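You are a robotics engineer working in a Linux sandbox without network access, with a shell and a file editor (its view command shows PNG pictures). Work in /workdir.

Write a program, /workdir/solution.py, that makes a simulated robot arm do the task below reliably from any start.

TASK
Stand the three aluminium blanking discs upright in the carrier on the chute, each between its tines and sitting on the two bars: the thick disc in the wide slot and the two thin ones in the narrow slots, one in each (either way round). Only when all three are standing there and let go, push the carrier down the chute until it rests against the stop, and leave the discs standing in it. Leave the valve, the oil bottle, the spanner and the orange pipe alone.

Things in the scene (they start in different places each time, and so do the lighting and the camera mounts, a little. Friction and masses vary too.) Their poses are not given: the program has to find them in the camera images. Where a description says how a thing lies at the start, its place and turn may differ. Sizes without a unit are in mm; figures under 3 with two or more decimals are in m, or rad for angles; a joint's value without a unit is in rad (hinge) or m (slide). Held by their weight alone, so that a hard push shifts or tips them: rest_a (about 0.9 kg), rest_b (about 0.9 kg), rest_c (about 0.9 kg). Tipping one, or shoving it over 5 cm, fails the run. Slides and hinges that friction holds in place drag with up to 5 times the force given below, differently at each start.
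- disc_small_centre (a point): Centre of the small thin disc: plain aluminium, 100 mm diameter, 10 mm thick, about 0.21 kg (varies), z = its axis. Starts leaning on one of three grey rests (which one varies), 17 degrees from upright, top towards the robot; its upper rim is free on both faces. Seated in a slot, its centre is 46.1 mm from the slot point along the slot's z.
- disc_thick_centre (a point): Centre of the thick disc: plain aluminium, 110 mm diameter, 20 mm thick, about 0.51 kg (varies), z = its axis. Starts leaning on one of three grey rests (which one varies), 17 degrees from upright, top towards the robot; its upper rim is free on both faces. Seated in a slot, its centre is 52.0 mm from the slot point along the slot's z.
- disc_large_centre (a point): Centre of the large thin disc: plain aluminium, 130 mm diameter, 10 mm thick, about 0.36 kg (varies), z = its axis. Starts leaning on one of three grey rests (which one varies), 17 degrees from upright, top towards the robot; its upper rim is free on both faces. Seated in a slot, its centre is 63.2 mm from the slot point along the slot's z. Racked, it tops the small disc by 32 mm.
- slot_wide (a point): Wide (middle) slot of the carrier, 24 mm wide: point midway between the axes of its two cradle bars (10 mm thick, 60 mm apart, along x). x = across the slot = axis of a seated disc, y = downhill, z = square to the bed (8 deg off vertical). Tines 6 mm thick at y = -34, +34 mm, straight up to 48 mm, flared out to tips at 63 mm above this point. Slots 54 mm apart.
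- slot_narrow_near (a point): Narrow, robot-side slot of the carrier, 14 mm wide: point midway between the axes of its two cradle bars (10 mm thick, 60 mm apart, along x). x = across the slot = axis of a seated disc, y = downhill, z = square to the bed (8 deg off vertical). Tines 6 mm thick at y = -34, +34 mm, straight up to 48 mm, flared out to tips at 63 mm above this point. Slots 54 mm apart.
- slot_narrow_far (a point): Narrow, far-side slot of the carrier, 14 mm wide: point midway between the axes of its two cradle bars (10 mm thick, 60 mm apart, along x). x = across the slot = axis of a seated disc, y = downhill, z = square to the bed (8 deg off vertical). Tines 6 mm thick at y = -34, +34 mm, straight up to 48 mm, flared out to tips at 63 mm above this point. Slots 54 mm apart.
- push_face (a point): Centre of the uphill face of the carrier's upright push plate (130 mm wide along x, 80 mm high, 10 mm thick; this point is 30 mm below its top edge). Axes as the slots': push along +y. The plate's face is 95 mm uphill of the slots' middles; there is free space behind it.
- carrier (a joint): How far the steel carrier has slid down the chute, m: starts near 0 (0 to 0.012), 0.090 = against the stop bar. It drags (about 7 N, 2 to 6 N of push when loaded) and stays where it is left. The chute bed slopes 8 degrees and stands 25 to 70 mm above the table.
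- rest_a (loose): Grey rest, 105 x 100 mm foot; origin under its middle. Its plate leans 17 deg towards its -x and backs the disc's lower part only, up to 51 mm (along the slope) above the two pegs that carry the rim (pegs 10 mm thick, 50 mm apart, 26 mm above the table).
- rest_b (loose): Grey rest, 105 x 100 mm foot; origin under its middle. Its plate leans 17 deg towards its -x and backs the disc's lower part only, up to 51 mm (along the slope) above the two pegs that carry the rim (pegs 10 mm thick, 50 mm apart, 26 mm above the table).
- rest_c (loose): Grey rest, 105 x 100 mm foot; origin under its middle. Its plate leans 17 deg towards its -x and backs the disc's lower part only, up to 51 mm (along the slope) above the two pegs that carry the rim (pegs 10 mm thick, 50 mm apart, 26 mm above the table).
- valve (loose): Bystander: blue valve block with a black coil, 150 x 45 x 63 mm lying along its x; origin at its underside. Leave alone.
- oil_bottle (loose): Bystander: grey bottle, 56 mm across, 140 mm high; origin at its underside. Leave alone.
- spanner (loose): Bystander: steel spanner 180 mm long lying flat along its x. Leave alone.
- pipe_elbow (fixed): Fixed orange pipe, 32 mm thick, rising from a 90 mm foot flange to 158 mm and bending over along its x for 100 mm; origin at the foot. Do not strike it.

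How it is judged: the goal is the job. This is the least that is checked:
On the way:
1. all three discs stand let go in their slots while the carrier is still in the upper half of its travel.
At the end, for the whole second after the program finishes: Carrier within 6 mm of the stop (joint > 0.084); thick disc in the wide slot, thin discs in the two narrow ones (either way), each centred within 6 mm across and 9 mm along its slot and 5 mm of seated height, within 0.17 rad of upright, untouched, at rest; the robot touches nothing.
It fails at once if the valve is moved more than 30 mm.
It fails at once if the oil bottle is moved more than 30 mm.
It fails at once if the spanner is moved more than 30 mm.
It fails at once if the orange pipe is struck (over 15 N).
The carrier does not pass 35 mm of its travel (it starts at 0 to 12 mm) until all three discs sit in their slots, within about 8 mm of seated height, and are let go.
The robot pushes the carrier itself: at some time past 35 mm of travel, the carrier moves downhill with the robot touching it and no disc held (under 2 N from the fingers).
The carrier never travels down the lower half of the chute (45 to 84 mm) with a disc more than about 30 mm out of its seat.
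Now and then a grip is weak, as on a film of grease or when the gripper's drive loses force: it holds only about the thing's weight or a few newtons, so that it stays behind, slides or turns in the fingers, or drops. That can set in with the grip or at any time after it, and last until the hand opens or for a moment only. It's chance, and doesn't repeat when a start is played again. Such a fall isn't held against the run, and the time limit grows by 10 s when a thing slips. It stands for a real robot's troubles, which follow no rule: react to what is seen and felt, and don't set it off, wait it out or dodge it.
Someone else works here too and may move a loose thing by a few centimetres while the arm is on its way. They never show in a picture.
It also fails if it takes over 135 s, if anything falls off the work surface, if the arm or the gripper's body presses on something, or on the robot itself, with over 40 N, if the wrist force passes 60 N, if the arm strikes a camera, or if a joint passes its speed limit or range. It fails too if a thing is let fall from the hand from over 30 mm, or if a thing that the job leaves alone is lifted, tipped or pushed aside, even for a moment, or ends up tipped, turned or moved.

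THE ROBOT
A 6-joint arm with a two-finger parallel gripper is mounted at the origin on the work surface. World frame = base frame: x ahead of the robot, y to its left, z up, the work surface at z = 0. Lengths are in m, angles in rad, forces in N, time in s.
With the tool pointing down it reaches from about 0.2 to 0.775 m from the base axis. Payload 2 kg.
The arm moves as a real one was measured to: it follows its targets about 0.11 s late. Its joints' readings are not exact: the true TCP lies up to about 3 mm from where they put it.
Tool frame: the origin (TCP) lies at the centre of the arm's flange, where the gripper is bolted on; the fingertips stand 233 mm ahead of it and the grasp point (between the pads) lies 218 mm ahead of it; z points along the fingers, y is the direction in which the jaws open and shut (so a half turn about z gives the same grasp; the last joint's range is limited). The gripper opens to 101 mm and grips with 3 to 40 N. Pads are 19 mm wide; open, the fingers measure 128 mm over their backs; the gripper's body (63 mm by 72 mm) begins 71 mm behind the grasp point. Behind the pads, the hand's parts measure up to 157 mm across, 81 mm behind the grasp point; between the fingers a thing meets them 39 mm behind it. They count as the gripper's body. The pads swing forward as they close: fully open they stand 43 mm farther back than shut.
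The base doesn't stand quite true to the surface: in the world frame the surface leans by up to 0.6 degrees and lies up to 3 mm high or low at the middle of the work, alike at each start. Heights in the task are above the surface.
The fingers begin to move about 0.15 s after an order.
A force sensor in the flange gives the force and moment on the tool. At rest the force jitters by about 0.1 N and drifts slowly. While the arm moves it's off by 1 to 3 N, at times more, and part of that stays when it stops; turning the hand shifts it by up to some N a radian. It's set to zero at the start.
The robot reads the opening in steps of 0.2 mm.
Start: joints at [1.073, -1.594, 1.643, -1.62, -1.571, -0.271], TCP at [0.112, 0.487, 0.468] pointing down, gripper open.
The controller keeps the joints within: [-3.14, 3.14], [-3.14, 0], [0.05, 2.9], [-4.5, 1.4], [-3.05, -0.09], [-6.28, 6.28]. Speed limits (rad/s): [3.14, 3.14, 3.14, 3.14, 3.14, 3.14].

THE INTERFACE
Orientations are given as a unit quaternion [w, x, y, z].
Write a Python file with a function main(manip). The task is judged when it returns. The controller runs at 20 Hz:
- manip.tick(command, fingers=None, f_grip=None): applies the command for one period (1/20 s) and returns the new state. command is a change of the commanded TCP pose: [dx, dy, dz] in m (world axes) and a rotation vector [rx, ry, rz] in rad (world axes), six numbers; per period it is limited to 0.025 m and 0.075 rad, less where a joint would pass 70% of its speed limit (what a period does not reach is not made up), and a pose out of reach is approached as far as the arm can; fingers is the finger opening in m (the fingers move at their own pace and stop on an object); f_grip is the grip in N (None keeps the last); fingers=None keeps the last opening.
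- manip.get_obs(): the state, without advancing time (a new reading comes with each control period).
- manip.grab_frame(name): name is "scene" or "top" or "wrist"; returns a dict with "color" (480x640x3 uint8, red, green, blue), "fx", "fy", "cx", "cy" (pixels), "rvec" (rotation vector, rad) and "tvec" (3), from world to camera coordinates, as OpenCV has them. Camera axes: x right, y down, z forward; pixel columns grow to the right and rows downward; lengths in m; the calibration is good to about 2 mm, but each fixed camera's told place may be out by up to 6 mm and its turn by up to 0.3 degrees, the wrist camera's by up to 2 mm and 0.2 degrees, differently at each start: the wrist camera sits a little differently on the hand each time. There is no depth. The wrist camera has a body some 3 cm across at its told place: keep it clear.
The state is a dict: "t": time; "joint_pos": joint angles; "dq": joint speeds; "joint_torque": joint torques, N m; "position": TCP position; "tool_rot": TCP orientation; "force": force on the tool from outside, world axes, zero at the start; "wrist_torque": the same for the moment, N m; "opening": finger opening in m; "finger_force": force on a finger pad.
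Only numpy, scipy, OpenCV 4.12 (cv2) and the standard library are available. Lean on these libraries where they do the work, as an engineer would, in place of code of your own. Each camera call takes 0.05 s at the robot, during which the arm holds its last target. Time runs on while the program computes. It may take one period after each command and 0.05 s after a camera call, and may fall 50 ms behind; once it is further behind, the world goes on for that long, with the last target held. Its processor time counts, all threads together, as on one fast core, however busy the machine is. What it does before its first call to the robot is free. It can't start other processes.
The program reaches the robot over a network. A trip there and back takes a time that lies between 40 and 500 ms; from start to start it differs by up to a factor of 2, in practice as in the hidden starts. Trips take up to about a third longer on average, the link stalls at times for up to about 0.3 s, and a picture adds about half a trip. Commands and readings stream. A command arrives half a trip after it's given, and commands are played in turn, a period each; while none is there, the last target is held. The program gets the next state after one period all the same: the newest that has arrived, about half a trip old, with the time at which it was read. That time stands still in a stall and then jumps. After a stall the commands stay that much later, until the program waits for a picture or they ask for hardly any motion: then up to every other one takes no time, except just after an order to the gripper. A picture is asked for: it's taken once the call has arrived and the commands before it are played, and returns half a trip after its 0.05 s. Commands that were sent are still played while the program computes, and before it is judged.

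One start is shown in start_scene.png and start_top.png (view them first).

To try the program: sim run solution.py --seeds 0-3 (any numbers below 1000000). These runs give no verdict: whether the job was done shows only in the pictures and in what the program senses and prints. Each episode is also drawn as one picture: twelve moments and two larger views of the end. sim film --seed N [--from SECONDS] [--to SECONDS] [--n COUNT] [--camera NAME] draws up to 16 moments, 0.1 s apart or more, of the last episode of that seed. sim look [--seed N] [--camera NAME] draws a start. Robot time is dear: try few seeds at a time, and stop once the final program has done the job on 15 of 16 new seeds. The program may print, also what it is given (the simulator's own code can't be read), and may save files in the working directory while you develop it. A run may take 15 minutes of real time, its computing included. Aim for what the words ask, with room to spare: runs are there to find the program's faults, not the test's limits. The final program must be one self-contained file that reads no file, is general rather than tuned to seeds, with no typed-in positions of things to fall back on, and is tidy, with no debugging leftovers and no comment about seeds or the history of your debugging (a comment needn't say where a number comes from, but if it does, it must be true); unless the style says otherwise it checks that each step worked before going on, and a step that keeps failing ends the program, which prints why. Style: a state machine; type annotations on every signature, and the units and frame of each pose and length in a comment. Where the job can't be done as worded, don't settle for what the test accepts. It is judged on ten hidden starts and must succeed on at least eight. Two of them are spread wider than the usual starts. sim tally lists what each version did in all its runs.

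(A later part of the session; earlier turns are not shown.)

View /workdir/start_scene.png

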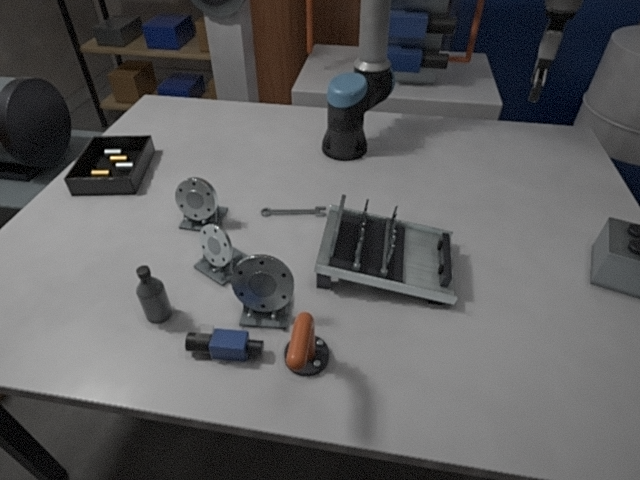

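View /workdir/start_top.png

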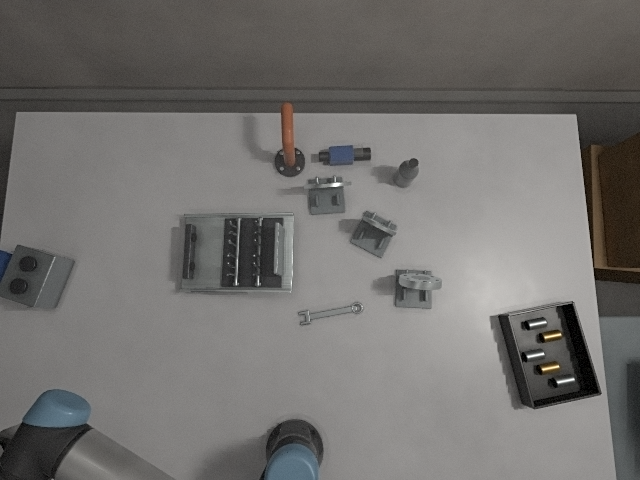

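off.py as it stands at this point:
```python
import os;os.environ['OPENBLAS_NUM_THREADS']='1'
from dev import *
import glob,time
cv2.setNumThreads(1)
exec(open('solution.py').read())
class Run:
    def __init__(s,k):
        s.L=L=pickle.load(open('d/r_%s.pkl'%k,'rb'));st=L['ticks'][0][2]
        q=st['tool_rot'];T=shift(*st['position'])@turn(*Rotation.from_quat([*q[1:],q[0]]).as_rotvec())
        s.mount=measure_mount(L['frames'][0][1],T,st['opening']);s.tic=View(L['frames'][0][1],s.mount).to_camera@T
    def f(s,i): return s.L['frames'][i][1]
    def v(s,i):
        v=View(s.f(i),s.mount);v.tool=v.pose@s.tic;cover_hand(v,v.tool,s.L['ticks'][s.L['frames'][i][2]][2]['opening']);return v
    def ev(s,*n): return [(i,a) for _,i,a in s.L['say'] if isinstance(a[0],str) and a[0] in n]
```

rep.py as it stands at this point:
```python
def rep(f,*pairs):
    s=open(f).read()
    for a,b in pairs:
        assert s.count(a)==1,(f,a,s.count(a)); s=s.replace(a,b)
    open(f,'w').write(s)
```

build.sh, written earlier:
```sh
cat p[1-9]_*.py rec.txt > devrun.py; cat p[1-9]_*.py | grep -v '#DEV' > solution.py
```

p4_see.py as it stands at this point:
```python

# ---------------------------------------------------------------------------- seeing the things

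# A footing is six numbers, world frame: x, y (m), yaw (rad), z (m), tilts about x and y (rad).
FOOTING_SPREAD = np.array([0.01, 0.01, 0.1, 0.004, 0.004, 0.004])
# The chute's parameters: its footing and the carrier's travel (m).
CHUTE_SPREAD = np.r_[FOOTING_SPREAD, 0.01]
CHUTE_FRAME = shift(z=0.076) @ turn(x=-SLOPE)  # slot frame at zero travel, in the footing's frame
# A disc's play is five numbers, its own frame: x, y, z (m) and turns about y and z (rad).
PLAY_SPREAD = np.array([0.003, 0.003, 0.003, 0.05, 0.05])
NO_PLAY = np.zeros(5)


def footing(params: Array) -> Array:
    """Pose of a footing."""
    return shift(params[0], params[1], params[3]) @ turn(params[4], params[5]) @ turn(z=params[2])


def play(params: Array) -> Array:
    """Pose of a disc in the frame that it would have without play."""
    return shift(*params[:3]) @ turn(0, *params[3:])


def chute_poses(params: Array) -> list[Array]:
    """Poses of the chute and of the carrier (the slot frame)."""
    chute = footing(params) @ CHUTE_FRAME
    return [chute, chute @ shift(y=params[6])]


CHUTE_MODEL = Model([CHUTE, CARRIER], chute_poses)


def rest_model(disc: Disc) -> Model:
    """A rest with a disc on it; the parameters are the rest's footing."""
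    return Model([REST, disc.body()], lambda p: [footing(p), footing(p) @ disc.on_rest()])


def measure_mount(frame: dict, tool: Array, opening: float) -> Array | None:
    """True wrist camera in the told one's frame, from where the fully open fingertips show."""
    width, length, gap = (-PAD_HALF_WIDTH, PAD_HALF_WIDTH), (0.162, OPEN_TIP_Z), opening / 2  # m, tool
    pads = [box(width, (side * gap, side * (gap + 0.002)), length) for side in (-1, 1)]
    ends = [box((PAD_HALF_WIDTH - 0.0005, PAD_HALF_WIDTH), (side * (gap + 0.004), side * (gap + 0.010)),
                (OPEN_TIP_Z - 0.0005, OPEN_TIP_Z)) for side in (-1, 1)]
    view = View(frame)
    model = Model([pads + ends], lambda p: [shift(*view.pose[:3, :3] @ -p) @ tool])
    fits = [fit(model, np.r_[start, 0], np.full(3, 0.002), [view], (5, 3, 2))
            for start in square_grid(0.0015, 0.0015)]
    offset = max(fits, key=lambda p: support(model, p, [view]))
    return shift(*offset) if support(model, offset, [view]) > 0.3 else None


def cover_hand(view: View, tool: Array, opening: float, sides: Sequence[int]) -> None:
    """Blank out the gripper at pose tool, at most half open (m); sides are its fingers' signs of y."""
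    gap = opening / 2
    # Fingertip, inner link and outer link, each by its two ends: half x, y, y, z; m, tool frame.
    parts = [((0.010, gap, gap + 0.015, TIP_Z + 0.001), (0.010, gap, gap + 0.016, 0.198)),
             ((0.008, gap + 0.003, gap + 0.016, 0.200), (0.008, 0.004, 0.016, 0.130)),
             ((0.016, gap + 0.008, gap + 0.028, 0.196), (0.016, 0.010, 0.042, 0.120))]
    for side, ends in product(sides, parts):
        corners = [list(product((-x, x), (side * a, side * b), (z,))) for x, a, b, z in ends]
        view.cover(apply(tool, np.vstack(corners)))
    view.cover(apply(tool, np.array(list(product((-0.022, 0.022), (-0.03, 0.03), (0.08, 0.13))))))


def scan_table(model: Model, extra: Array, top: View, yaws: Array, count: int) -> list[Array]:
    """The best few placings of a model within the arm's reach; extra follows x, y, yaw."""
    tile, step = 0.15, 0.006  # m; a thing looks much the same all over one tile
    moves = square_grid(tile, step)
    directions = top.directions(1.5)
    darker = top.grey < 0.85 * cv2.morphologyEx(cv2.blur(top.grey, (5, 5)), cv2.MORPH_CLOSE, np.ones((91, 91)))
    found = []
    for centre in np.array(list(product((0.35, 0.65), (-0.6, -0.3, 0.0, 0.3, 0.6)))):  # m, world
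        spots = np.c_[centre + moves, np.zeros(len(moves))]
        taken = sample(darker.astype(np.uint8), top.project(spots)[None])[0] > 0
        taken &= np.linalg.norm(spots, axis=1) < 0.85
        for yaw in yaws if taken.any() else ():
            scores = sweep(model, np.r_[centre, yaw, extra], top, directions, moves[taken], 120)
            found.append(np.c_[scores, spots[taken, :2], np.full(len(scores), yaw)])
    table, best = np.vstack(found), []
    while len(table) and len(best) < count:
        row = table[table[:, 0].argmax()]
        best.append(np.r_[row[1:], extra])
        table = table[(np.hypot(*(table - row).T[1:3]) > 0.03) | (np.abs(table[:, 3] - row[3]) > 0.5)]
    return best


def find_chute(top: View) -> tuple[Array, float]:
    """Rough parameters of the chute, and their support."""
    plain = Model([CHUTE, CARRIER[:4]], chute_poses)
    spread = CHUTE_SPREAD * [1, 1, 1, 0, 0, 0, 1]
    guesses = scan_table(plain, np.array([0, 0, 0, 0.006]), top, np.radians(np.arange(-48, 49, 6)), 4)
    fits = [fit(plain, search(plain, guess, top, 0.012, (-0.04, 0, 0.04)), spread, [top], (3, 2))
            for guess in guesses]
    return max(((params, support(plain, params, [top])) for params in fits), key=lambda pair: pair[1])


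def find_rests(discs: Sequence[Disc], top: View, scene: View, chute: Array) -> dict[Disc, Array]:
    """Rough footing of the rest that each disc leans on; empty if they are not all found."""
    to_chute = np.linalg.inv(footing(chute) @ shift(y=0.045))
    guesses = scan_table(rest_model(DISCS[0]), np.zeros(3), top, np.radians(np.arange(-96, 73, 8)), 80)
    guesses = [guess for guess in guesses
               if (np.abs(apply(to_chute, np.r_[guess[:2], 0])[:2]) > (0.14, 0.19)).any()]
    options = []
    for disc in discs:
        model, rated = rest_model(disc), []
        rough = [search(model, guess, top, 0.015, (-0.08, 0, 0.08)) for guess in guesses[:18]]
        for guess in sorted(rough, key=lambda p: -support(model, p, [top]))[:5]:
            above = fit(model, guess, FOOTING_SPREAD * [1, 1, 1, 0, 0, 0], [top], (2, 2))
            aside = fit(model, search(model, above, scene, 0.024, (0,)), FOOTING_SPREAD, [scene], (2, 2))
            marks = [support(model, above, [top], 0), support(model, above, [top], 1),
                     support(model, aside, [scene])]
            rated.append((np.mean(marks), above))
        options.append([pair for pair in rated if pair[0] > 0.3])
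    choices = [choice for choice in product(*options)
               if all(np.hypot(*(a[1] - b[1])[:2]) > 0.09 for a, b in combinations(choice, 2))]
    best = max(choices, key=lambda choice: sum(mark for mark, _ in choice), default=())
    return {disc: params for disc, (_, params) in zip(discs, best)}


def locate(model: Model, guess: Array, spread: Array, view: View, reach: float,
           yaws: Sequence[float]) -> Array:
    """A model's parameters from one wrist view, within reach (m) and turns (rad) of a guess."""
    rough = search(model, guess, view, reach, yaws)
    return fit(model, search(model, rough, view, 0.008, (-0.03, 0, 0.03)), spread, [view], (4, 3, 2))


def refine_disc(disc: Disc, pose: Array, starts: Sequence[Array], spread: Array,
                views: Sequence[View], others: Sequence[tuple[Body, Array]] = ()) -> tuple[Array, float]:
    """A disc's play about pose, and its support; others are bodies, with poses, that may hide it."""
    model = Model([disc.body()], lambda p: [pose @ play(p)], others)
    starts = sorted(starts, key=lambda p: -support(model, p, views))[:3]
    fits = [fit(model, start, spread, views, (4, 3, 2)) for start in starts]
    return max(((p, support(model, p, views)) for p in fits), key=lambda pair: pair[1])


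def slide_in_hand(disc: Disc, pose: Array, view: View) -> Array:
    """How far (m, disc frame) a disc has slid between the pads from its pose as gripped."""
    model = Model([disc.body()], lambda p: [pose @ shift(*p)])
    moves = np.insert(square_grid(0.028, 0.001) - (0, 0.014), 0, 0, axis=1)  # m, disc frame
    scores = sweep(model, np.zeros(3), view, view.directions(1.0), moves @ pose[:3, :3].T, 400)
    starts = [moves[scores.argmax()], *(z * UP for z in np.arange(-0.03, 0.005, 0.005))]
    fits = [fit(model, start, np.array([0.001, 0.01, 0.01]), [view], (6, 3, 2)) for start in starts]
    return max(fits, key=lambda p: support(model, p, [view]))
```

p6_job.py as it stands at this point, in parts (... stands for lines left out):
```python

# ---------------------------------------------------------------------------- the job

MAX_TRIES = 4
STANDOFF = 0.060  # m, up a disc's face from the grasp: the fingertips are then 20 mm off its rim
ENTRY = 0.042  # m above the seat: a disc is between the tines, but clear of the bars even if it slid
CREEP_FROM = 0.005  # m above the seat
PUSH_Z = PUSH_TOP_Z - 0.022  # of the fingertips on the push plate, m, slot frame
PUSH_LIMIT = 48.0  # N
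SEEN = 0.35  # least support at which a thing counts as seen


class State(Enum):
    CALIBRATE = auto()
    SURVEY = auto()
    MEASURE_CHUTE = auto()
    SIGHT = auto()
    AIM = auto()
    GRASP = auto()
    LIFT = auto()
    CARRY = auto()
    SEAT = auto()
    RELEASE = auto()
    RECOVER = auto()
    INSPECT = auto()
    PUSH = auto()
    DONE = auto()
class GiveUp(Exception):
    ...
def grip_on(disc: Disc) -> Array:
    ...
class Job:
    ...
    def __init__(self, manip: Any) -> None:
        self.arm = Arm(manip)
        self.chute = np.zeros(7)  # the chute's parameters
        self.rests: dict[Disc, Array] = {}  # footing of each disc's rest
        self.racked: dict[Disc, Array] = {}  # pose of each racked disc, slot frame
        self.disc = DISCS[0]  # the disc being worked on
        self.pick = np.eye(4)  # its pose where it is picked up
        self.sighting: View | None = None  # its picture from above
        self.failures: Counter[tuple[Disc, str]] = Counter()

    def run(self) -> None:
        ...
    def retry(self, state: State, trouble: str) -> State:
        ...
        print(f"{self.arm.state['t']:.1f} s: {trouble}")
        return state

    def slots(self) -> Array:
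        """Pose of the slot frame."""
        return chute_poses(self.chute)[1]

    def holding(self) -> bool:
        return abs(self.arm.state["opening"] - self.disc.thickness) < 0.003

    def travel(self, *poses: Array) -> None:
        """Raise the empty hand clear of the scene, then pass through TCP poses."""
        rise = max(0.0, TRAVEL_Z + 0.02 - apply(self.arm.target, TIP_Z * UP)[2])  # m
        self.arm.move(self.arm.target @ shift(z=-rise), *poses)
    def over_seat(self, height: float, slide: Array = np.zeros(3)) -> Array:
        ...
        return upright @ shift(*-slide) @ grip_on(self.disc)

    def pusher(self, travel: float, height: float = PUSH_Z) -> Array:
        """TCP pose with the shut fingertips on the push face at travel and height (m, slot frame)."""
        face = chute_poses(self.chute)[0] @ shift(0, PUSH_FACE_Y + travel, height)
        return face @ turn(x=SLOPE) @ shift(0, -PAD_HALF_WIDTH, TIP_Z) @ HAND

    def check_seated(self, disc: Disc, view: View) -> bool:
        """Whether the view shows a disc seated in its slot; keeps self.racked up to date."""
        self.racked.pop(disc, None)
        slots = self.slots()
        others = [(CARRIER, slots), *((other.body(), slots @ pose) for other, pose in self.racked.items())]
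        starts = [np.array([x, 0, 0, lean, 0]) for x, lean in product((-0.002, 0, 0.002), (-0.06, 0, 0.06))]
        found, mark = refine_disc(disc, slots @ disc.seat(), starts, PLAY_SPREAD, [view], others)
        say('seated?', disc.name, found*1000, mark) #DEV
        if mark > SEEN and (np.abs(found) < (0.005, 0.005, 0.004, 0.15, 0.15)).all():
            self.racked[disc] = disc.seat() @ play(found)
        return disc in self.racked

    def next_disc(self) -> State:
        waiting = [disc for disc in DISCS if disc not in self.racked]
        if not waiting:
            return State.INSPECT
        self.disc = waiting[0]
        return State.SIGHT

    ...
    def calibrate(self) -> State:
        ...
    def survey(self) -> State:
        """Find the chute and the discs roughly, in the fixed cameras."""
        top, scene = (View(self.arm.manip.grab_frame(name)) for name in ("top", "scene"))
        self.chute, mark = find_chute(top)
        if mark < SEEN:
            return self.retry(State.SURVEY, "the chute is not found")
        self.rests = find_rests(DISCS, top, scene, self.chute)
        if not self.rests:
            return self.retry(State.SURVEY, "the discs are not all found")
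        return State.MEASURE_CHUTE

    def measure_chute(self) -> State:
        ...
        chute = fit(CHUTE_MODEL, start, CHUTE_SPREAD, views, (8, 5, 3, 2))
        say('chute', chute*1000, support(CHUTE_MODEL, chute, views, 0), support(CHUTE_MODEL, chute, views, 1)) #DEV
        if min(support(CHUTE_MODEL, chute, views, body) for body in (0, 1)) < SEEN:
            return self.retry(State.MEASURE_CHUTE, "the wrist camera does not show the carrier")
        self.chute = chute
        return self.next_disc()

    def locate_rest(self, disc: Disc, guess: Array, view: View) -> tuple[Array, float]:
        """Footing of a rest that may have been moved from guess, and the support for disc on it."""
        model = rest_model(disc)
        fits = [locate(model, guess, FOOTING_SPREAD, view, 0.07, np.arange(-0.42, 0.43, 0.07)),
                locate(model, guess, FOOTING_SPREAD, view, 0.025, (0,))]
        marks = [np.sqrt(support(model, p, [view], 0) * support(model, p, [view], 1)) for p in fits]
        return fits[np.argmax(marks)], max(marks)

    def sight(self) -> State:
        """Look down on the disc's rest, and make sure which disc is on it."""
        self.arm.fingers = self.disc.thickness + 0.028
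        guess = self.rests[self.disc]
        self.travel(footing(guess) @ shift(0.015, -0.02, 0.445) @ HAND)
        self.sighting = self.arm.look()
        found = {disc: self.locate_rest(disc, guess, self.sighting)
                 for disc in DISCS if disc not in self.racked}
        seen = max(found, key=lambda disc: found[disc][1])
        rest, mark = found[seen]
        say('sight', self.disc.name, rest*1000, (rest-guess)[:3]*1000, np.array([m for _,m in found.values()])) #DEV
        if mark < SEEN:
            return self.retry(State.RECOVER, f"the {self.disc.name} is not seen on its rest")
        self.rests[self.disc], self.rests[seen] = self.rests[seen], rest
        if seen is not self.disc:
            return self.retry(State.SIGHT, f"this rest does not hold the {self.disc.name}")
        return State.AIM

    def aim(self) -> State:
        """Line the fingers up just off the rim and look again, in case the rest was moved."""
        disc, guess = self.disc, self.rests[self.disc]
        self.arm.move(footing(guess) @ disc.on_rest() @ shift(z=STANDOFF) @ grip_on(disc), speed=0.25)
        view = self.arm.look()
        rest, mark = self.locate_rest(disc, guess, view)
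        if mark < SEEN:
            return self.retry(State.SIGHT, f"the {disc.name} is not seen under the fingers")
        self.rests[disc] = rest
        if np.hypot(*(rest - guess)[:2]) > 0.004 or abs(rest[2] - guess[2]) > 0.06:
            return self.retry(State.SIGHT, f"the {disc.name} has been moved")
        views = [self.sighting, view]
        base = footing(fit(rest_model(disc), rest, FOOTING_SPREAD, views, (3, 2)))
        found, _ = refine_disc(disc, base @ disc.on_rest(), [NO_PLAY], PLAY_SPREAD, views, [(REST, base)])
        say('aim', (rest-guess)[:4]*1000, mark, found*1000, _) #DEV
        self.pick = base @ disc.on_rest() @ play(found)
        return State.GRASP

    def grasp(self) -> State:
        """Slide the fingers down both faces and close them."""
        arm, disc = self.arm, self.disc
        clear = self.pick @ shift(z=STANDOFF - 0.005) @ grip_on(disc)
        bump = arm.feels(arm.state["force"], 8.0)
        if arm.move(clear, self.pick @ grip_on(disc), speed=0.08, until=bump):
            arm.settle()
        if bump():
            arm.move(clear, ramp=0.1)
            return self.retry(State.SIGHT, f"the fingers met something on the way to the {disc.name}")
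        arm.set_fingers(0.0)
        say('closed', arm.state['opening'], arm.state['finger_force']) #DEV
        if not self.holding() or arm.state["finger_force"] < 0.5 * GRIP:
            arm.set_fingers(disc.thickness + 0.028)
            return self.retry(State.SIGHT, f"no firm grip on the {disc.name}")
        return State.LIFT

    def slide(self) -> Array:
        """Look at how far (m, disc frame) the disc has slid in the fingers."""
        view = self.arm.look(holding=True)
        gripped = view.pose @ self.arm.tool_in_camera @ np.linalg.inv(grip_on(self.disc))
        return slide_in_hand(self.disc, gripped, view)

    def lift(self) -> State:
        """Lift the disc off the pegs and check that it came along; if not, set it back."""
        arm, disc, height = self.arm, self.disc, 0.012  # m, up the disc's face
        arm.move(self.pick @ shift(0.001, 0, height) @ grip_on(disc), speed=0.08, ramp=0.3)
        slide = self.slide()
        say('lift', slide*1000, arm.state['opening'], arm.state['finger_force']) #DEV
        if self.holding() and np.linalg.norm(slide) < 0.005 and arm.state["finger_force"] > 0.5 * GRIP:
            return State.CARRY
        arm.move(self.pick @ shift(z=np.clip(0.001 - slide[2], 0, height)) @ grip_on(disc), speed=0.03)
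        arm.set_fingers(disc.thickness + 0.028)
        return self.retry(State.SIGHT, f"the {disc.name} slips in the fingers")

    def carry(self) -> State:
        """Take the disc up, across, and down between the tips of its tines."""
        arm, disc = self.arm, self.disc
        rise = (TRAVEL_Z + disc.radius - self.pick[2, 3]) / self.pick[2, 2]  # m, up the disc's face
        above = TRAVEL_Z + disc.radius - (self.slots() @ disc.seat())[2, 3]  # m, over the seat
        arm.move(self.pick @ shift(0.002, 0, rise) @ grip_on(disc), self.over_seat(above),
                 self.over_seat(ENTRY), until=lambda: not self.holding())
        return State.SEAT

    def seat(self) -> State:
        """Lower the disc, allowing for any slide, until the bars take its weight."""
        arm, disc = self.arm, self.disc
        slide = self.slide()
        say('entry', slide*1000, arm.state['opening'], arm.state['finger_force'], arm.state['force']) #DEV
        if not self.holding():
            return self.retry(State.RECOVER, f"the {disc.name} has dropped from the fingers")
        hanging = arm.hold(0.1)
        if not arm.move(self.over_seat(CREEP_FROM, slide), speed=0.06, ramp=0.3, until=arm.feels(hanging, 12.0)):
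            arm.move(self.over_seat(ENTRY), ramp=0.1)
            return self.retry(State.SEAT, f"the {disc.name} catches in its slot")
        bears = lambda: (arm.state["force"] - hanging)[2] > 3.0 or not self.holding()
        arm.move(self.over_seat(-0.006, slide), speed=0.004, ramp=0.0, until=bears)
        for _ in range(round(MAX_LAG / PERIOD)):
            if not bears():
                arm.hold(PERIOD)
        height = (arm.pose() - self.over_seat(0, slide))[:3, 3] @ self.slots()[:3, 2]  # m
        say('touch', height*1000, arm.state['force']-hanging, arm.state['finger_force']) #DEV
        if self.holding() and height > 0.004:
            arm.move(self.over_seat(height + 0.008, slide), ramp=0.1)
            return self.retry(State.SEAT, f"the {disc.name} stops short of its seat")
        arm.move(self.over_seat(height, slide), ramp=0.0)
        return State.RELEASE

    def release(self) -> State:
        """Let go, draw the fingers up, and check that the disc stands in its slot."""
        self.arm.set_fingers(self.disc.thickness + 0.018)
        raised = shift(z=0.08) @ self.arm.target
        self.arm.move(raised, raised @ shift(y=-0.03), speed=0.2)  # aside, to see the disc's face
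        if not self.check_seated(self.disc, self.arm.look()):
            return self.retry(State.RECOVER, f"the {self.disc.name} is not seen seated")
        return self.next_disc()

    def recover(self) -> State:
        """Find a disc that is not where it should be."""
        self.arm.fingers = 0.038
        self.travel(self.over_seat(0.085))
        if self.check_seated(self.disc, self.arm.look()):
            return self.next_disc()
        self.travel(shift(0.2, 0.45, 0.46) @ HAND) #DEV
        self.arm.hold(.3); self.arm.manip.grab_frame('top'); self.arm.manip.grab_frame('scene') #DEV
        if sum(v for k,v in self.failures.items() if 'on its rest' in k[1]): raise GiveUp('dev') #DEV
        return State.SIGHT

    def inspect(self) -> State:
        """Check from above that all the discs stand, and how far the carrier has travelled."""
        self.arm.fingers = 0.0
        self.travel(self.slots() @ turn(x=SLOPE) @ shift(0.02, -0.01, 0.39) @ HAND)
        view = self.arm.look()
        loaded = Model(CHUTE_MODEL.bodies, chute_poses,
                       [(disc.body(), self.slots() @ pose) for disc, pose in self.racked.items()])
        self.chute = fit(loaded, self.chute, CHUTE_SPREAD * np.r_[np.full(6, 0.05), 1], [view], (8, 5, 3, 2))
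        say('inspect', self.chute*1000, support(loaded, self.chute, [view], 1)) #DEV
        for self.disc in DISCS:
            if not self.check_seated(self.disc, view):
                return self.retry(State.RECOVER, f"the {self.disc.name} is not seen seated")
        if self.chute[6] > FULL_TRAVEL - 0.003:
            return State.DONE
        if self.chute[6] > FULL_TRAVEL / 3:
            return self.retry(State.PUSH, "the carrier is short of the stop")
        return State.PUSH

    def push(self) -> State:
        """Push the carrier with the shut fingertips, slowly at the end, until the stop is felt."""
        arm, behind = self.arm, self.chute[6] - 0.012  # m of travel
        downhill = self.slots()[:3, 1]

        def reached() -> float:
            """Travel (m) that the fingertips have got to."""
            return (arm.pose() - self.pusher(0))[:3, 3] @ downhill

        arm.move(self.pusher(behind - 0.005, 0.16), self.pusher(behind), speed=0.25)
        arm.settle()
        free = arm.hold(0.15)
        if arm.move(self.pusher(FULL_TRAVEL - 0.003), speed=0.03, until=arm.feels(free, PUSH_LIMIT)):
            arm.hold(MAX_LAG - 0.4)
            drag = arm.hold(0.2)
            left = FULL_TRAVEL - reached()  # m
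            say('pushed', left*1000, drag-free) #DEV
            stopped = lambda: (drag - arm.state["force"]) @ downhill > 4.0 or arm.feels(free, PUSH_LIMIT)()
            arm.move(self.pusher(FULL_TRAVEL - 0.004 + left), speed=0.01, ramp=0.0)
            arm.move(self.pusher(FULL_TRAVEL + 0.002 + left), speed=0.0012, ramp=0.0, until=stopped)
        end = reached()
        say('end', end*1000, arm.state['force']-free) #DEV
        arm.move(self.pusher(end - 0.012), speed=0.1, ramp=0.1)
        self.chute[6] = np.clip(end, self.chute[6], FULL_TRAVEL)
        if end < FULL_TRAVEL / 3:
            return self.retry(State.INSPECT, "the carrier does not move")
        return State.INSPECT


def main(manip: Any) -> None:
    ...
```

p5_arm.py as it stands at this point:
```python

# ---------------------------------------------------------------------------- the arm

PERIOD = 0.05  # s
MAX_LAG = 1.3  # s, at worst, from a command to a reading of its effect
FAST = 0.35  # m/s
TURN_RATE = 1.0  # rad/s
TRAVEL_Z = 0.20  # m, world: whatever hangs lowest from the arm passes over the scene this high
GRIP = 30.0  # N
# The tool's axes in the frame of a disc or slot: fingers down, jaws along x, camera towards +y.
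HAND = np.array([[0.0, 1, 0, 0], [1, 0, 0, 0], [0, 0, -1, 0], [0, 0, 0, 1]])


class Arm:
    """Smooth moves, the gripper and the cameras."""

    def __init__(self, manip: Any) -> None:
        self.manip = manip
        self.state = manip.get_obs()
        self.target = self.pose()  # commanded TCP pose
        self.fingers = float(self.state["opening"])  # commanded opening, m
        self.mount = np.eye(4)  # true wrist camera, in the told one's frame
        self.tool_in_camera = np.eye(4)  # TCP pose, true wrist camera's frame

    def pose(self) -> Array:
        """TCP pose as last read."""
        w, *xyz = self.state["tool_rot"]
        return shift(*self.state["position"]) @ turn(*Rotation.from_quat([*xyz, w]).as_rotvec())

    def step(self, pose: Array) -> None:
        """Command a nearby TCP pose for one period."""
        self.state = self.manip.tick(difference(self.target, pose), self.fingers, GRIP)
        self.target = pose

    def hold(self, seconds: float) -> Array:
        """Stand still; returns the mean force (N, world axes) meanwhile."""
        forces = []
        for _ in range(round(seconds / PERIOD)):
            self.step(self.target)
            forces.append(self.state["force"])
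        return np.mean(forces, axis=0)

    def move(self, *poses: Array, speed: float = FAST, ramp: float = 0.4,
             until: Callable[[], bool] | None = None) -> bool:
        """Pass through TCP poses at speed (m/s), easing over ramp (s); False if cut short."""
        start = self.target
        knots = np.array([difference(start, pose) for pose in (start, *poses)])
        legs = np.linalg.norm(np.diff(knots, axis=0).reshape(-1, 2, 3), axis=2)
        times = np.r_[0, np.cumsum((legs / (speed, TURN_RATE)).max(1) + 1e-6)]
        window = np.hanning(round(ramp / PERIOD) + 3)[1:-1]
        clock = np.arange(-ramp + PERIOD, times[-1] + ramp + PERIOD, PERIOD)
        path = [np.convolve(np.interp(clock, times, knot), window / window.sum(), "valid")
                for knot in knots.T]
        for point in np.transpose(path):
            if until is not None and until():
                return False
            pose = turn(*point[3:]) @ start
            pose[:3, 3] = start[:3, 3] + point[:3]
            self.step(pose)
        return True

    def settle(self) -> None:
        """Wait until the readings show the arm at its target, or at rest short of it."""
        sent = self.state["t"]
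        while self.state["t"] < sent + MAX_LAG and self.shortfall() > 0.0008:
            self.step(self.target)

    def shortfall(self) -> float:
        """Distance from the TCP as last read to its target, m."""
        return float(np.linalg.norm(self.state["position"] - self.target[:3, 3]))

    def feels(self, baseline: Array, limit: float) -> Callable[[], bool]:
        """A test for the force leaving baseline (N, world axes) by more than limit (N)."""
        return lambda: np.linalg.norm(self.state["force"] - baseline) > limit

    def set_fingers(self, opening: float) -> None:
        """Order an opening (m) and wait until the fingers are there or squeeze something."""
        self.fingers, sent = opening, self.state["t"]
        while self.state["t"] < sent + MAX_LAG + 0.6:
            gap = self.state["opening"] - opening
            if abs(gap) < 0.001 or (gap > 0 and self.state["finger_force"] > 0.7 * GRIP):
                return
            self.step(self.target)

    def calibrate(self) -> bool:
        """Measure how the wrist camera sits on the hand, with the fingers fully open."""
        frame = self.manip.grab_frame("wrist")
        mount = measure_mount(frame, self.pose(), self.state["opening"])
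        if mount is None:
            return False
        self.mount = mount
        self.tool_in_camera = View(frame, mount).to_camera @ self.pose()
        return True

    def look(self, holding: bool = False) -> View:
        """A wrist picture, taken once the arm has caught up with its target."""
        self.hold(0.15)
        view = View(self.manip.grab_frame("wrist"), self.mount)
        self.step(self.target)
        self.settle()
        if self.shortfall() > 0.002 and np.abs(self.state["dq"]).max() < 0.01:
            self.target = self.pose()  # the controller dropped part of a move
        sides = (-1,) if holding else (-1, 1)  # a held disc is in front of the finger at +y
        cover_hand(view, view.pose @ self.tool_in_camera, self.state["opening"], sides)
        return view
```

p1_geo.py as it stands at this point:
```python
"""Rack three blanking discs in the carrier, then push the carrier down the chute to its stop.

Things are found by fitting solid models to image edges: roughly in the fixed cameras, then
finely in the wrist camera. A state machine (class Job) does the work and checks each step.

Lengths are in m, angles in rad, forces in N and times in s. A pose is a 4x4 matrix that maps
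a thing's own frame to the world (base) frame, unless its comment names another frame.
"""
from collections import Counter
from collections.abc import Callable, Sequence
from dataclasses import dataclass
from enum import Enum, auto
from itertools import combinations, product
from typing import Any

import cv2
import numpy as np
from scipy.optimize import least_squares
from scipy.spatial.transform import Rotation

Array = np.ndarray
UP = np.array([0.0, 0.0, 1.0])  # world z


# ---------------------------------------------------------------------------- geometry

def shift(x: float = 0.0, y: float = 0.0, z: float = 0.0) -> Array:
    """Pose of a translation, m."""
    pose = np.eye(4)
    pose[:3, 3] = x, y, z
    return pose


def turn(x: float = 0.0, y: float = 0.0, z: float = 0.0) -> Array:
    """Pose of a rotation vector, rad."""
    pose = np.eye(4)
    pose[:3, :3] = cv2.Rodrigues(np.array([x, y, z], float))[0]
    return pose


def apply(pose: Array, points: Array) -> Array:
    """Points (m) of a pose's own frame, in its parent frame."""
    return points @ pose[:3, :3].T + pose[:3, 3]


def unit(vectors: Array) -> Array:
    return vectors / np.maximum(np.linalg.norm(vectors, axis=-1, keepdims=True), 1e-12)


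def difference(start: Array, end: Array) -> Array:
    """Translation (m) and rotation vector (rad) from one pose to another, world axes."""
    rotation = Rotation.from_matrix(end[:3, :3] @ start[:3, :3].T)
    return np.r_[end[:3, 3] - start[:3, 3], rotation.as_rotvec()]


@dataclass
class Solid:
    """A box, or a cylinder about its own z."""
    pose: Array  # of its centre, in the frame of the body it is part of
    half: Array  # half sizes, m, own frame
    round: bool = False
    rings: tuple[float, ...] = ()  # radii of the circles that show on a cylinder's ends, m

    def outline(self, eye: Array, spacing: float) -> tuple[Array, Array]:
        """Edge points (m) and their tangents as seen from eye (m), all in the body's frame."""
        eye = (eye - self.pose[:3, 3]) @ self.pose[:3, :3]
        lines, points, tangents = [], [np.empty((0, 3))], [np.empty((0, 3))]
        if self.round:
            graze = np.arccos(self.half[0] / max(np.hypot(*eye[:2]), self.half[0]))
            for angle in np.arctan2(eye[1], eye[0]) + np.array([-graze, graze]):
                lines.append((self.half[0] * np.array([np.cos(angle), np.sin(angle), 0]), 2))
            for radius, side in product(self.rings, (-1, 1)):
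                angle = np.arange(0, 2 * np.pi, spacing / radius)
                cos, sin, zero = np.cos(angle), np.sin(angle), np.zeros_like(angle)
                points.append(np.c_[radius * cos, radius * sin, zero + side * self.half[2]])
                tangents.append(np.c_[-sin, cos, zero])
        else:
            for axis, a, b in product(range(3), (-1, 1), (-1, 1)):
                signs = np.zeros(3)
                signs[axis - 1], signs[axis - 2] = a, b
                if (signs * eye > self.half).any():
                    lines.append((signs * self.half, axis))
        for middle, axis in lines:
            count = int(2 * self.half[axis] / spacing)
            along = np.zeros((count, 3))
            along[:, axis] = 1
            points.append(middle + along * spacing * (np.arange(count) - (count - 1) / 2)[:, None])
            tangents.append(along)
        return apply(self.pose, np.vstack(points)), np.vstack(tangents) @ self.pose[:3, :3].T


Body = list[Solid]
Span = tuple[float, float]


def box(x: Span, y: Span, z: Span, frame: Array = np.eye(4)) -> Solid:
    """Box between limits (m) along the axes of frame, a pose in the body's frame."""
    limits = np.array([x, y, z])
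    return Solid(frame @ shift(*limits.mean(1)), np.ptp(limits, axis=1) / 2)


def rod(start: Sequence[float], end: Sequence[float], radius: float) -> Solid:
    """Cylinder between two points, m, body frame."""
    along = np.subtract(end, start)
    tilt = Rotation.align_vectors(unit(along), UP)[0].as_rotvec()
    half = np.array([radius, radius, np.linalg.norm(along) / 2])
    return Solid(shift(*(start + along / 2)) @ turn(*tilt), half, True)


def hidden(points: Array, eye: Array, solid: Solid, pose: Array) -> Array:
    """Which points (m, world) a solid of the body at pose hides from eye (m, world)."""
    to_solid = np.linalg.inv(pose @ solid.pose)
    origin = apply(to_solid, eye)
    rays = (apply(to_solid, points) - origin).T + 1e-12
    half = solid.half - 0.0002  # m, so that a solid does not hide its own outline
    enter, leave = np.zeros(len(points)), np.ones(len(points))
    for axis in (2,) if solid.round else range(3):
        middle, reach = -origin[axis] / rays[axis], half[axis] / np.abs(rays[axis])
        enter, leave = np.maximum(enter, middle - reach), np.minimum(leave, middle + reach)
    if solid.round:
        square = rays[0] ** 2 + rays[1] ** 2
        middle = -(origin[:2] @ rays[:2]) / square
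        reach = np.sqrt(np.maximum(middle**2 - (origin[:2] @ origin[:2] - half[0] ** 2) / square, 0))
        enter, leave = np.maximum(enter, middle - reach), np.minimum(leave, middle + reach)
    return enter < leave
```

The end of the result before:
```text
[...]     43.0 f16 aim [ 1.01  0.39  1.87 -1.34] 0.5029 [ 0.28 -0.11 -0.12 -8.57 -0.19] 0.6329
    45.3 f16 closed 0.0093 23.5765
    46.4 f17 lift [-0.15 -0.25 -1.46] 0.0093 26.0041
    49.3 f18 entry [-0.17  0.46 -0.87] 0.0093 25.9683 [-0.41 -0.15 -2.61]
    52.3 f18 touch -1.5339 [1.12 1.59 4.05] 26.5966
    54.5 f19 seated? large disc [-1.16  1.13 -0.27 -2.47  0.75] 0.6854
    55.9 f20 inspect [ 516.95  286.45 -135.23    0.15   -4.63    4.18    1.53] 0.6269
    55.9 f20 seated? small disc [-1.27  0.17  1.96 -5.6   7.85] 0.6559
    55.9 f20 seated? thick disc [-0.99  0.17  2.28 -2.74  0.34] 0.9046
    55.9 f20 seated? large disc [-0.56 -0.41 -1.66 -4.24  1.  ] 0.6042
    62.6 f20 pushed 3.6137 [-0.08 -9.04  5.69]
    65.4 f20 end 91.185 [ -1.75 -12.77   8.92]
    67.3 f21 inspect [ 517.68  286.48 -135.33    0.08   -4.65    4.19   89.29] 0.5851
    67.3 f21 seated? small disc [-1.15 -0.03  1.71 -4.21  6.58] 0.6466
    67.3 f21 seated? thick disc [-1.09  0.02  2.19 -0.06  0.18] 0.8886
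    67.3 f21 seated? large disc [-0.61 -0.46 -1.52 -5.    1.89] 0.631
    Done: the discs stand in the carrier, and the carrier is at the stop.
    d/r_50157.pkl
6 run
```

```bash
cd /workdir; cat > t4.py <<'E'
from off import *
r=Run(21869);top,sc=View(r.f(1)),View(r.f(2));c,_=find_chute(top)
to=np.linalg.inv(footing(c)@shift(y=.045))
for i,g in enumerate(scan_table(rest_model(DISCS[0]),np.zeros(3),top,np.radians(np.arange(-96,73,8)),80)):
    q=apply(to,np.r_[g[:2],0])[:2]
    if (np.abs(q)>(.14,.19)).any(): print(i,g[:3],q)
cv2.imwrite('m.png',draw(r.f(1),top,[],4,(200,170,500,330)))
E
python3 t4.py
```

View /workdir/m.png

```text
0 [ 0.55 -0.44  0.28] [ 0.08 -0.77]
1 [ 0.46 -0.14 -0.42] [-0.03 -0.48]
3 [ 0.33 -0.72 -1.4 ] [-0.11 -1.07]
9 [ 0.55  0.04 -0.14] [ 0.04 -0.3 ]
10 [ 0.25 -0.73 -1.54] [-0.19 -1.09]
14 [ 0.31 -0.65  0.28] [-0.14 -1.01]
15 [ 0.3  -0.62  0.28] [-0.15 -0.98]
18 [ 0.32 -0.69 -1.26] [-0.12 -1.04]
21 [ 0.54 -0.45 -1.26] [ 0.07 -0.78]
22 [ 0.28 -0.66  0.14] [-0.17 -1.01]
23 [0.51 0.65 0.  ] [-0.06  0.31]
24 [ 0.21 -0.74 -1.54] [-0.23 -1.1 ]
26 [ 0.55 -0.01  0.  ] [ 0.04 -0.34]
27 [ 0.54 -0.47  0.  ] [ 0.07 -0.81]
28 [0.49 0.67 1.12] [-0.08  0.33]
29 [ 0.21 -0.64  0.14] [-0.24 -1.  ]
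31 [ 0.45 -0.15  1.12] [-0.04 -0.49]
32 [0.72 0.02 1.12] [ 0.21 -0.29]
34 [ 0.55 -0.04  0.  ] [ 0.05 -0.37]
35 [ 0.28 -0.73 -1.26] [-0.16 -1.08]
36 [ 0.33 -0.75 -1.4 ] [-0.11 -1.1 ]
37 [ 0.22 -0.68 -1.4 ] [-0.22 -1.04]
38 [ 0.72  0.02 -0.7 ] [ 0.21 -0.3 ]
39 [ 0.46 -0.12  1.26] [-0.03 -0.46]
40 [ 0.28 -0.69 -1.68] [-0.17 -1.04]
41 [ 0.52  0.04 -0.28] [ 0.01 -0.3 ]
42 [ 0.52  0.04 -1.68] [ 0.   -0.29]
43 [ 0.42  0.68 -1.54] [-0.16  0.34]
44 [0.51 0.68 0.  ] [-0.07  0.34]
45 [ 0.25 -0.7  -1.4 ] [-0.19 -1.06]
47 [ 0.21 -0.73 -0.98] [-0.23 -1.09]
48 [ 0.54 -0.4   0.28] [ 0.06 -0.73]
50 [ 0.54  0.07 -0.28] [ 0.02 -0.27]
51 [ 0.21 -0.67  0.28] [-0.24 -1.03]
52 [ 0.24 -0.63  0.14] [-0.21 -0.99]
53 [ 0.69 -0.34  0.  ] [ 0.21 -0.65]
54 [ 0.55 -0.5   0.14] [ 0.09 -0.83]
55 [0.53 0.06 1.26] [ 0.01 -0.27]
56 [ 0.72  0.04 -1.54] [ 0.21 -0.28]
57 [ 0.45 -0.17 -0.28] [-0.04 -0.51]
58 [ 0.21 -0.71  0.42] [-0.23 -1.07]
59 [ 0.52 -0.45  1.26] [ 0.06 -0.78]
60 [ 0.43 -0.17 -1.68] [-0.06 -0.52]
61 [ 0.49  0.65 -1.68] [-0.08  0.31]
62 [ 0.42  0.71 -1.54] [-0.16  0.37]
63 [ 0.52  0.08 -1.68] [ 0.01 -0.26]
64 [ 0.27 -0.67  1.26] [-0.17 -1.02]
65 [ 0.35 -0.7  -1.12] [-0.09 -1.05]
66 [0.63 0.13 0.  ] [ 0.1  -0.19]
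67 [ 0.5  -0.16 -0.28] [ 0.01 -0.5 ]
69 [ 0.69 -0.37  0.  ] [ 0.22 -0.68]
71 [ 0.43 -0.19  1.12] [-0.06 -0.53]
72 [ 0.28 -0.66 -1.4 ] [-0.17 -1.01]
73 [ 0.46  0.68 -0.28] [-0.11  0.33]
74 [ 0.24 -0.72  1.26] [-0.2  -1.08]
75 [ 0.31 -0.68  0.28] [-0.13 -1.04]
77 [ 0.33 -0.63  0.56] [-0.12 -0.98]
79 [ 0.57 -0.55  0.  ] [ 0.11 -0.88]
```

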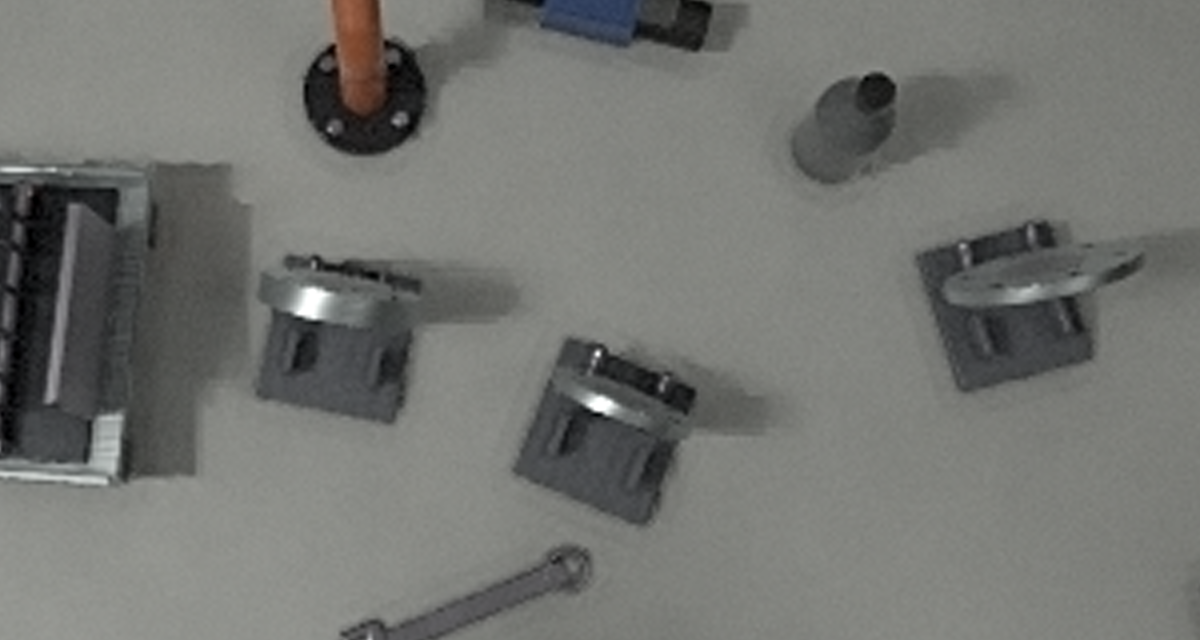

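```bash
cd /workdir; python3 - <<'E'
from rep import rep
rep('p4_see.py',('''    guesses = scan_table(rest_model(DISCS[0]), np.zeros(3), top, np.radians(np.arange(-96, 73, 8)), 80)
    guesses = [guess for guess in guesses
               if (np.abs(apply(to_chute, np.r_[guess[:2], 0])[:2]) > (0.14, 0.19)).any()]
''',''),
('''        rough = [search(model, guess, top, 0.015, (-0.08, 0, 0.08)) for guess in guesses[:18]]
''','''        guesses = scan_table(model, np.zeros(3), top, np.radians(np.arange(-96, 73, 8)), 14, off_chute)
        rough = [search(model, guess, top, 0.03, (-0.08, 0, 0.08)) for guess in guesses]
'''),
('''shift(y=0.045))
''','''shift(y=0.045))

    def off_chute(spots: Array) -> Array:
        """Which spots (m, world) leave room for a rest beside the chute."""
        return (np.abs(apply(to_chute, spots)[:, :2]) > (0.13, 0.18)).any(1)

'''),
("pair[0] > 0.3]","pair[0] > 0.44]"),
('''def scan_table(model: Model, extra: Array, top: View, yaws: Array, count: int) -> list[Array]:
    """The best few placings of a model within the arm's reach; extra follows x, y, yaw."""''',
'''def scan_table(model: Model, extra: Array, top: View, yaws: Array, count: int,
               allowed: Callable[[Array], Array] | None = None) -> list[Array]:
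    """The best few placings of a model within the arm's reach: x, y (m, world), yaw (rad), extra."""'''),
("< 0.85\n        for yaw","< 0.88\n        if allowed is not None:\n            taken &= allowed(spots)\n        for yaw"))
s=open('p6_job.py').read()
a,b=s.index("    def locate_rest"),s.index("    def sight")
fn=''.join(l[4:] if l.strip() else l for l in s[a:b].splitlines(True)).replace("self, ","")
s=(s[:a]+s[b:]).replace("self.locate_rest","locate_rest")
a,b=s.index("    def slide("),s.index("    def lift")
sl=s[a:b];s=s[:a]+s[b:]
s=s.replace("    def check_seated",sl+'''    def track_carrier(self, view: View) -> bool:
        """Update the carrier's travel from a wrist view; False if the view does not show it."""
        load = [replace(solid, pose=pose @ solid.pose)
                for disc, pose in self.racked.items() for solid in disc.body()]
        travels = np.arange(-0.002, FULL_TRAVEL + 0.003, 0.001)  # m
        moves = np.outer(travels - self.chute[6], self.slots()[:3, 1])
        alone = Model([CARRIER + load], lambda p: chute_poses(p)[1:])
        rough = travels[sweep(alone, self.chute, view, view.directions(1.5), moves, 800).argmax()]
        model = Model([CHUTE, CARRIER + load], chute_poses)
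        spread = CHUTE_SPREAD * (0.02, 0.02, 0, 0, 0, 0, 1)
        chute = fit(model, np.r_[self.chute[:6], rough], spread, [view], (3, 2))
        say('track', (chute-self.chute)[:2]*1000, rough, chute[6], support(model, chute, [view], 1)) #DEV
        if support(model, chute, [view], 1) < SEEN:
            return False
        self.chute = chute
        return True

    def check_seated''',1)
a,b=s.index("    def carry"),s.index("    def push(")
s=s[:a]+'''    def carry(self) -> State:
        """Take the disc up, across, and down between its tines."""
        arm, disc = self.arm, self.disc
        held = arm.target @ np.linalg.inv(grip_on(disc))
        rise = max(0.0, TRAVEL_Z + disc.radius - held[2, 3]) / held[2, 2]  # m, up the disc's face
        above = TRAVEL_Z + disc.radius - (self.slots() @ disc.seat())[2, 3]  # m, over the seat
        if arm.move(arm.target @ shift(z=-rise), self.over_seat(above), self.over_seat(ENTRY),
                    speed=(0.25, FAST, 0.16), ramp=0.55, until=self.empty):
            return State.SEAT
        arm.hold(0.5)
        if self.empty():
            return self.retry(State.RECOVER, f"the {disc.name} has dropped from the fingers")
        return self.retry(State.CARRY, f"the {disc.name} shifts in the fingers")

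    def seat(self) -> State:
        """Lower the disc, allowing for any slide, until the bars take its weight."""
        arm, disc = self.arm, self.disc
        slide = self.slide()
        hanging = arm.hold(0.1)
        say('entry', slide*1000, arm.state['opening'], arm.state['finger_force'], arm.state['force']) #DEV

        def height() -> float:
            """Of the disc above its seat, m."""
            return (arm.pose() - self.over_seat(0, slide))[:3, 3] @ self.slots()[:3, 2]

        def borne() -> bool:
            limit = 3.0 if arm.shortfall() < 0.005 else 9.0  # N; fast motion upsets the sensor
            return (arm.state["force"] - hanging)[2] > limit or self.empty()

        if self.empty():
            return self.retry(State.RECOVER, f"the {disc.name} has dropped from the fingers")
        if height() < CREEP_FROM:  # it has slid down on to the bars
            return State.RELEASE
        if arm.move(self.over_seat(CREEP_FROM, slide), self.over_seat(-0.008, slide),
                    speed=(0.04, 0.004), ramp=0.2, until=borne):
            arm.hold(0.5)
        felt, stopped_at = borne(), height()
        say('touch', felt, stopped_at*1000, arm.state['force']-hanging, arm.state['finger_force']) #DEV
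        if not felt or stopped_at > 2 * CREEP_FROM:
            arm.move(self.over_seat(max(stopped_at, 0) + 0.008, slide), speed=0.1, ramp=0.1)
            return self.retry(State.SEAT, f"the {disc.name} is not felt to reach its seat")
        arm.move(self.over_seat(stopped_at, slide), ramp=0.0)
        return State.RELEASE

    def release(self) -> State:
        """Let go, draw the fingers up, and check that the disc stands in its slot."""
        self.arm.set_fingers(self.disc.thickness + 0.018)
        raised = shift(z=0.08) @ self.over_seat(0)
        self.arm.move(raised, raised @ shift(y=-0.03), speed=0.2)  # aside, to see the disc's face
        view = self.arm.look()
        if self.track_carrier(view) and self.check_seated(self.disc, view):
            return self.next_disc()
        return self.retry(State.RECOVER, f"the {self.disc.name} is not seen seated")

    def recover(self) -> State:
        """Look for a disc that has gone astray: in its slot first, then on the rests."""
        arm, disc = self.arm, self.disc
        lookout = self.over_seat(0.10) @ shift(-0.02, -0.04, 0)
        arm.set_fingers(disc.thickness + 0.018)
        self.travel(lookout)
        view = arm.look()
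        if self.track_carrier(view) and self.check_seated(disc, view):
            return self.next_disc()
        self.travel(self.home)
        arm.settle()
        rests = find_rests(self.waiting(), *arm.fixed_views(), self.chute)
        if not rests:
            raise GiveUp(f"the {disc.name} is not in its slot and the discs to be racked are not all "
                         "on rests; a disc lying flat is too wide for the gripper")
        self.rests = rests
        self.travel(lookout)
        return State.SIGHT

    def inspect(self) -> State:
        """Check from above that all the discs stand, and how far the carrier has travelled."""
        self.arm.fingers = 0.0
        self.travel(self.slots() @ turn(x=SLOPE) @ shift(0.02, -0.025, 0.39) @ HAND)
        view = self.arm.look()
        if not self.track_carrier(view):
            return self.retry(State.INSPECT, "the wrist camera does not show the carrier")
        for disc in DISCS:
            if not self.check_seated(disc, view):
                self.disc = disc
                return self.retry(State.RECOVER, f"the {disc.name} is not seen seated")
        if self.chute[6] > FULL_TRAVEL - 0.003:
            return State.DONE
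        return self.retry(State.PUSH, "the carrier is short of the stop") if self.pushed else State.PUSH

'''+s[b:]
open('p6_job.py','w').write(s)
rep('p4_see.py',("def refine_disc",fn+"\ndef refine_disc"))
rep('p6_job.py',('''    def holding(self) -> bool:
        return abs(self.arm.state["opening"] - self.disc.thickness) < 0.003''','''    def empty(self) -> bool:
        """Whether the shut fingers' opening says that the disc is not between them."""
        return abs(self.arm.state["opening"] - self.disc.thickness) > 0.003

    def firm(self) -> bool:
        """Whether the fingers squeeze the disc."""
        return not self.empty() and self.arm.state["finger_force"] > 0.5 * GRIP

    def waiting(self) -> list[Disc]:
        return [disc for disc in DISCS if disc not in self.racked]'''),
('if not self.holding() or arm.state["finger_force"] < 0.5 * GRIP:','if not self.firm():'),
('if self.holding() and np.linalg.norm(slide) < 0.005 and arm.state["finger_force"] > 0.5 * GRIP:','if self.firm() and np.linalg.norm(slide) < 0.007:'),
('''        waiting = [disc for disc in DISCS if disc not in self.racked]
        if not waiting:
            return State.INSPECT
        self.disc = waiting[0]''','''        if not self.waiting():
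            return State.INSPECT
        self.disc = self.waiting()[0]'''),
('''self.sighting)
                 for disc in DISCS if disc not in self.racked}''','''self.sighting) for disc in self.waiting()}'''),
('''        if mark < SEEN:
            return self.retry(State.SIGHT, f"the {disc.name} is not seen under''','''        if mark < 0.9 * SEEN:  # edge on, less of a disc shows
            return self.retry(State.SIGHT, f"the {disc.name} is not seen under'''),
("[:2]) > 0.004 or","[:2]) > 0.006 or"),("SEEN = 0.35","SEEN = 0.33"),
("(0.005, 0.005, 0.004, 0.15, 0.15)","(0.005, 0.005, 0.005, 0.15, 0.15)"),
("ENTRY = 0.042  # m above the seat: a disc is between the tines, but clear of the bars even if it slid","ENTRY = 0.030  # m above the seat: a disc is between the tines, with room for having slid"),
("        self.failures:","        self.pushed = False\n        self.failures:"),
("        self.chute = np.zeros(7)","        self.home = self.arm.target  # TCP pose out of the fixed cameras' way\n        self.chute = np.zeros(7)"),
('(View(self.arm.manip.grab_frame(name)) for name in ("top", "scene"))','self.arm.fixed_views()'),
('''            stopped = lambda: (drag - arm.state["force"]) @ downhill > 4.0 or arm.feels(free, PUSH_LIMIT)()
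''','''
            def stopped() -> bool:
                return (drag - arm.state["force"]) @ downhill > 4.0 or overloaded()

'''),
("        if arm.move(self.pusher(FULL_TRAVEL - 0.003), speed=0.03, until=arm.feels(free, PUSH_LIMIT)):","        overloaded = arm.feels(free, PUSH_LIMIT)\n        if arm.move(self.pusher(FULL_TRAVEL - 0.003), speed=0.02, until=overloaded):"),
("left = FULL_TRAVEL - reached()  # m","left = FULL_TRAVEL - reached()  # m, the arm's give under the drag included"),
('''        if end < FULL_TRAVEL / 3:
            return self.retry(State.INSPECT, "the carrier does not move")
''','''        self.pushed = True
'''))
rep('p5_arm.py',("speed: float = FAST,","speed: float | Sequence[float] = FAST,"),
('''"""Pass through TCP poses at speed (m/s), easing over ramp (s); False if cut short."""''','''"""Pass through TCP poses at speed (m/s, or one per leg), eased over ramp (s); False if cut short."""'''),
("np.cumsum((legs / (speed, TURN_RATE)).max(1) + 1e-6)","np.cumsum(np.maximum(legs[:, 0] / speed, legs[:, 1] / TURN_RATE) + 1e-6)"),
("    def look(",'''    def fixed_views(self) -> tuple[View, View]:
        """Pictures of the top and the scene camera."""
        return View(self.manip.grab_frame("top")), View(self.manip.grab_frame("scene"))

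    def look('''),
('''"""Wait until the readings show the arm at its target, or at rest short of it."""''','''"""Wait, for the longest lag at most, until the readings show the arm at its target."""'''))
rep('p1_geo.py',("import dataclass","import dataclass, replace"))
E
sh build.sh
cat > t5.py <<'E'
from off import *
from multiprocessing import Pool
def one(n):
    k=n[4:-4];r=Run(k);rng=np.random.default_rng(1);out=[]
    pairs=[(r.f(1),r.f(2))]
    if os.path.exists('d/s_%s.pkl'%k): F=pickle.load(open('d/s_%s.pkl'%k,'rb'))[1];pairs.append((F['top'],F['scene']))
    def noisy(f):
        f=dict(f);f['color']=np.clip(f['color']*rng.uniform(.6,1.3)+rng.normal(0,2.5,(480,640,1)),0,255).astype(np.uint8);f['tvec']=f['tvec']+rng.uniform(-.004,.004,3);return f
    pairs+=[tuple(map(noisy,pairs[i%len(pairs)])) for i in range(4)]
    ref=None
    for a,b in pairs:
        t=time.time();top,sc=View(a),View(b);c,m=find_chute(top);R=find_rests(DISCS,top,sc,c)
        if not R: out.append('NONE');continue
        x=np.array([c[:3]]+[R[d][:3] for d in DISCS])
        if ref is None: ref=x
        out.append('%.0f/%.2f'%(abs(x-ref)[:,:2].max()*1000,abs(x-ref)[:,2].max()))
    return k,out,round(time.time()-t,1)
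for o in Pool(4).map(one,sorted(glob.glob('d/r_*'))):print(o)
E
python3 t5.py
```

```text
('1404', ['0/0.00', '0/0.01', '3/0.01', '3/0.00', '4/0.01', '3/0.01'], 2.7)
('18069', ['0/0.00', '0/0.01', '4/0.00', '3/0.00', '4/0.01', '4/0.01'], 2.7)
('18722', ['0/0.00', '0/0.01', '3/0.01', '3/0.01', '4/0.01', '3/0.01'], 2.8)
('21869', ['0/0.00', '0/0.00', '4/0.01', '3/0.00', '4/0.01', '3/0.01'], 2.6)
('30613', ['0/0.00', '0/0.00', '3/0.01', '3/0.01', '4/0.01', '3/0.01'], 2.4)
('41850', ['0/0.00', '0/0.00', '3/0.00', '3/0.00', '4/0.01', '3/0.01'], 2.4)
('50157', ['0/0.00', '0/0.00', '3/0.00', '3/0.00', '4/0.00', '3/0.00'], 2.5)
('54760', ['0/0.00', '0/0.00', '4/0.01', '3/0.00', '4/0.00', '4/0.01'], 2.5)
('5591', ['0/0.00', '0/0.01', '3/0.01', '3/0.01', '4/0.00', '3/0.00'], 2.6)
('64506', ['0/0.00', '1/0.00', '3/0.02', '3/0.02', '4/0.01', '3/0.01'], 2.9)
('70861', ['0/0.00', '0/0.00', '3/0.00', '4/0.03', '4/0.03', '3/0.03'], 2.5)
```

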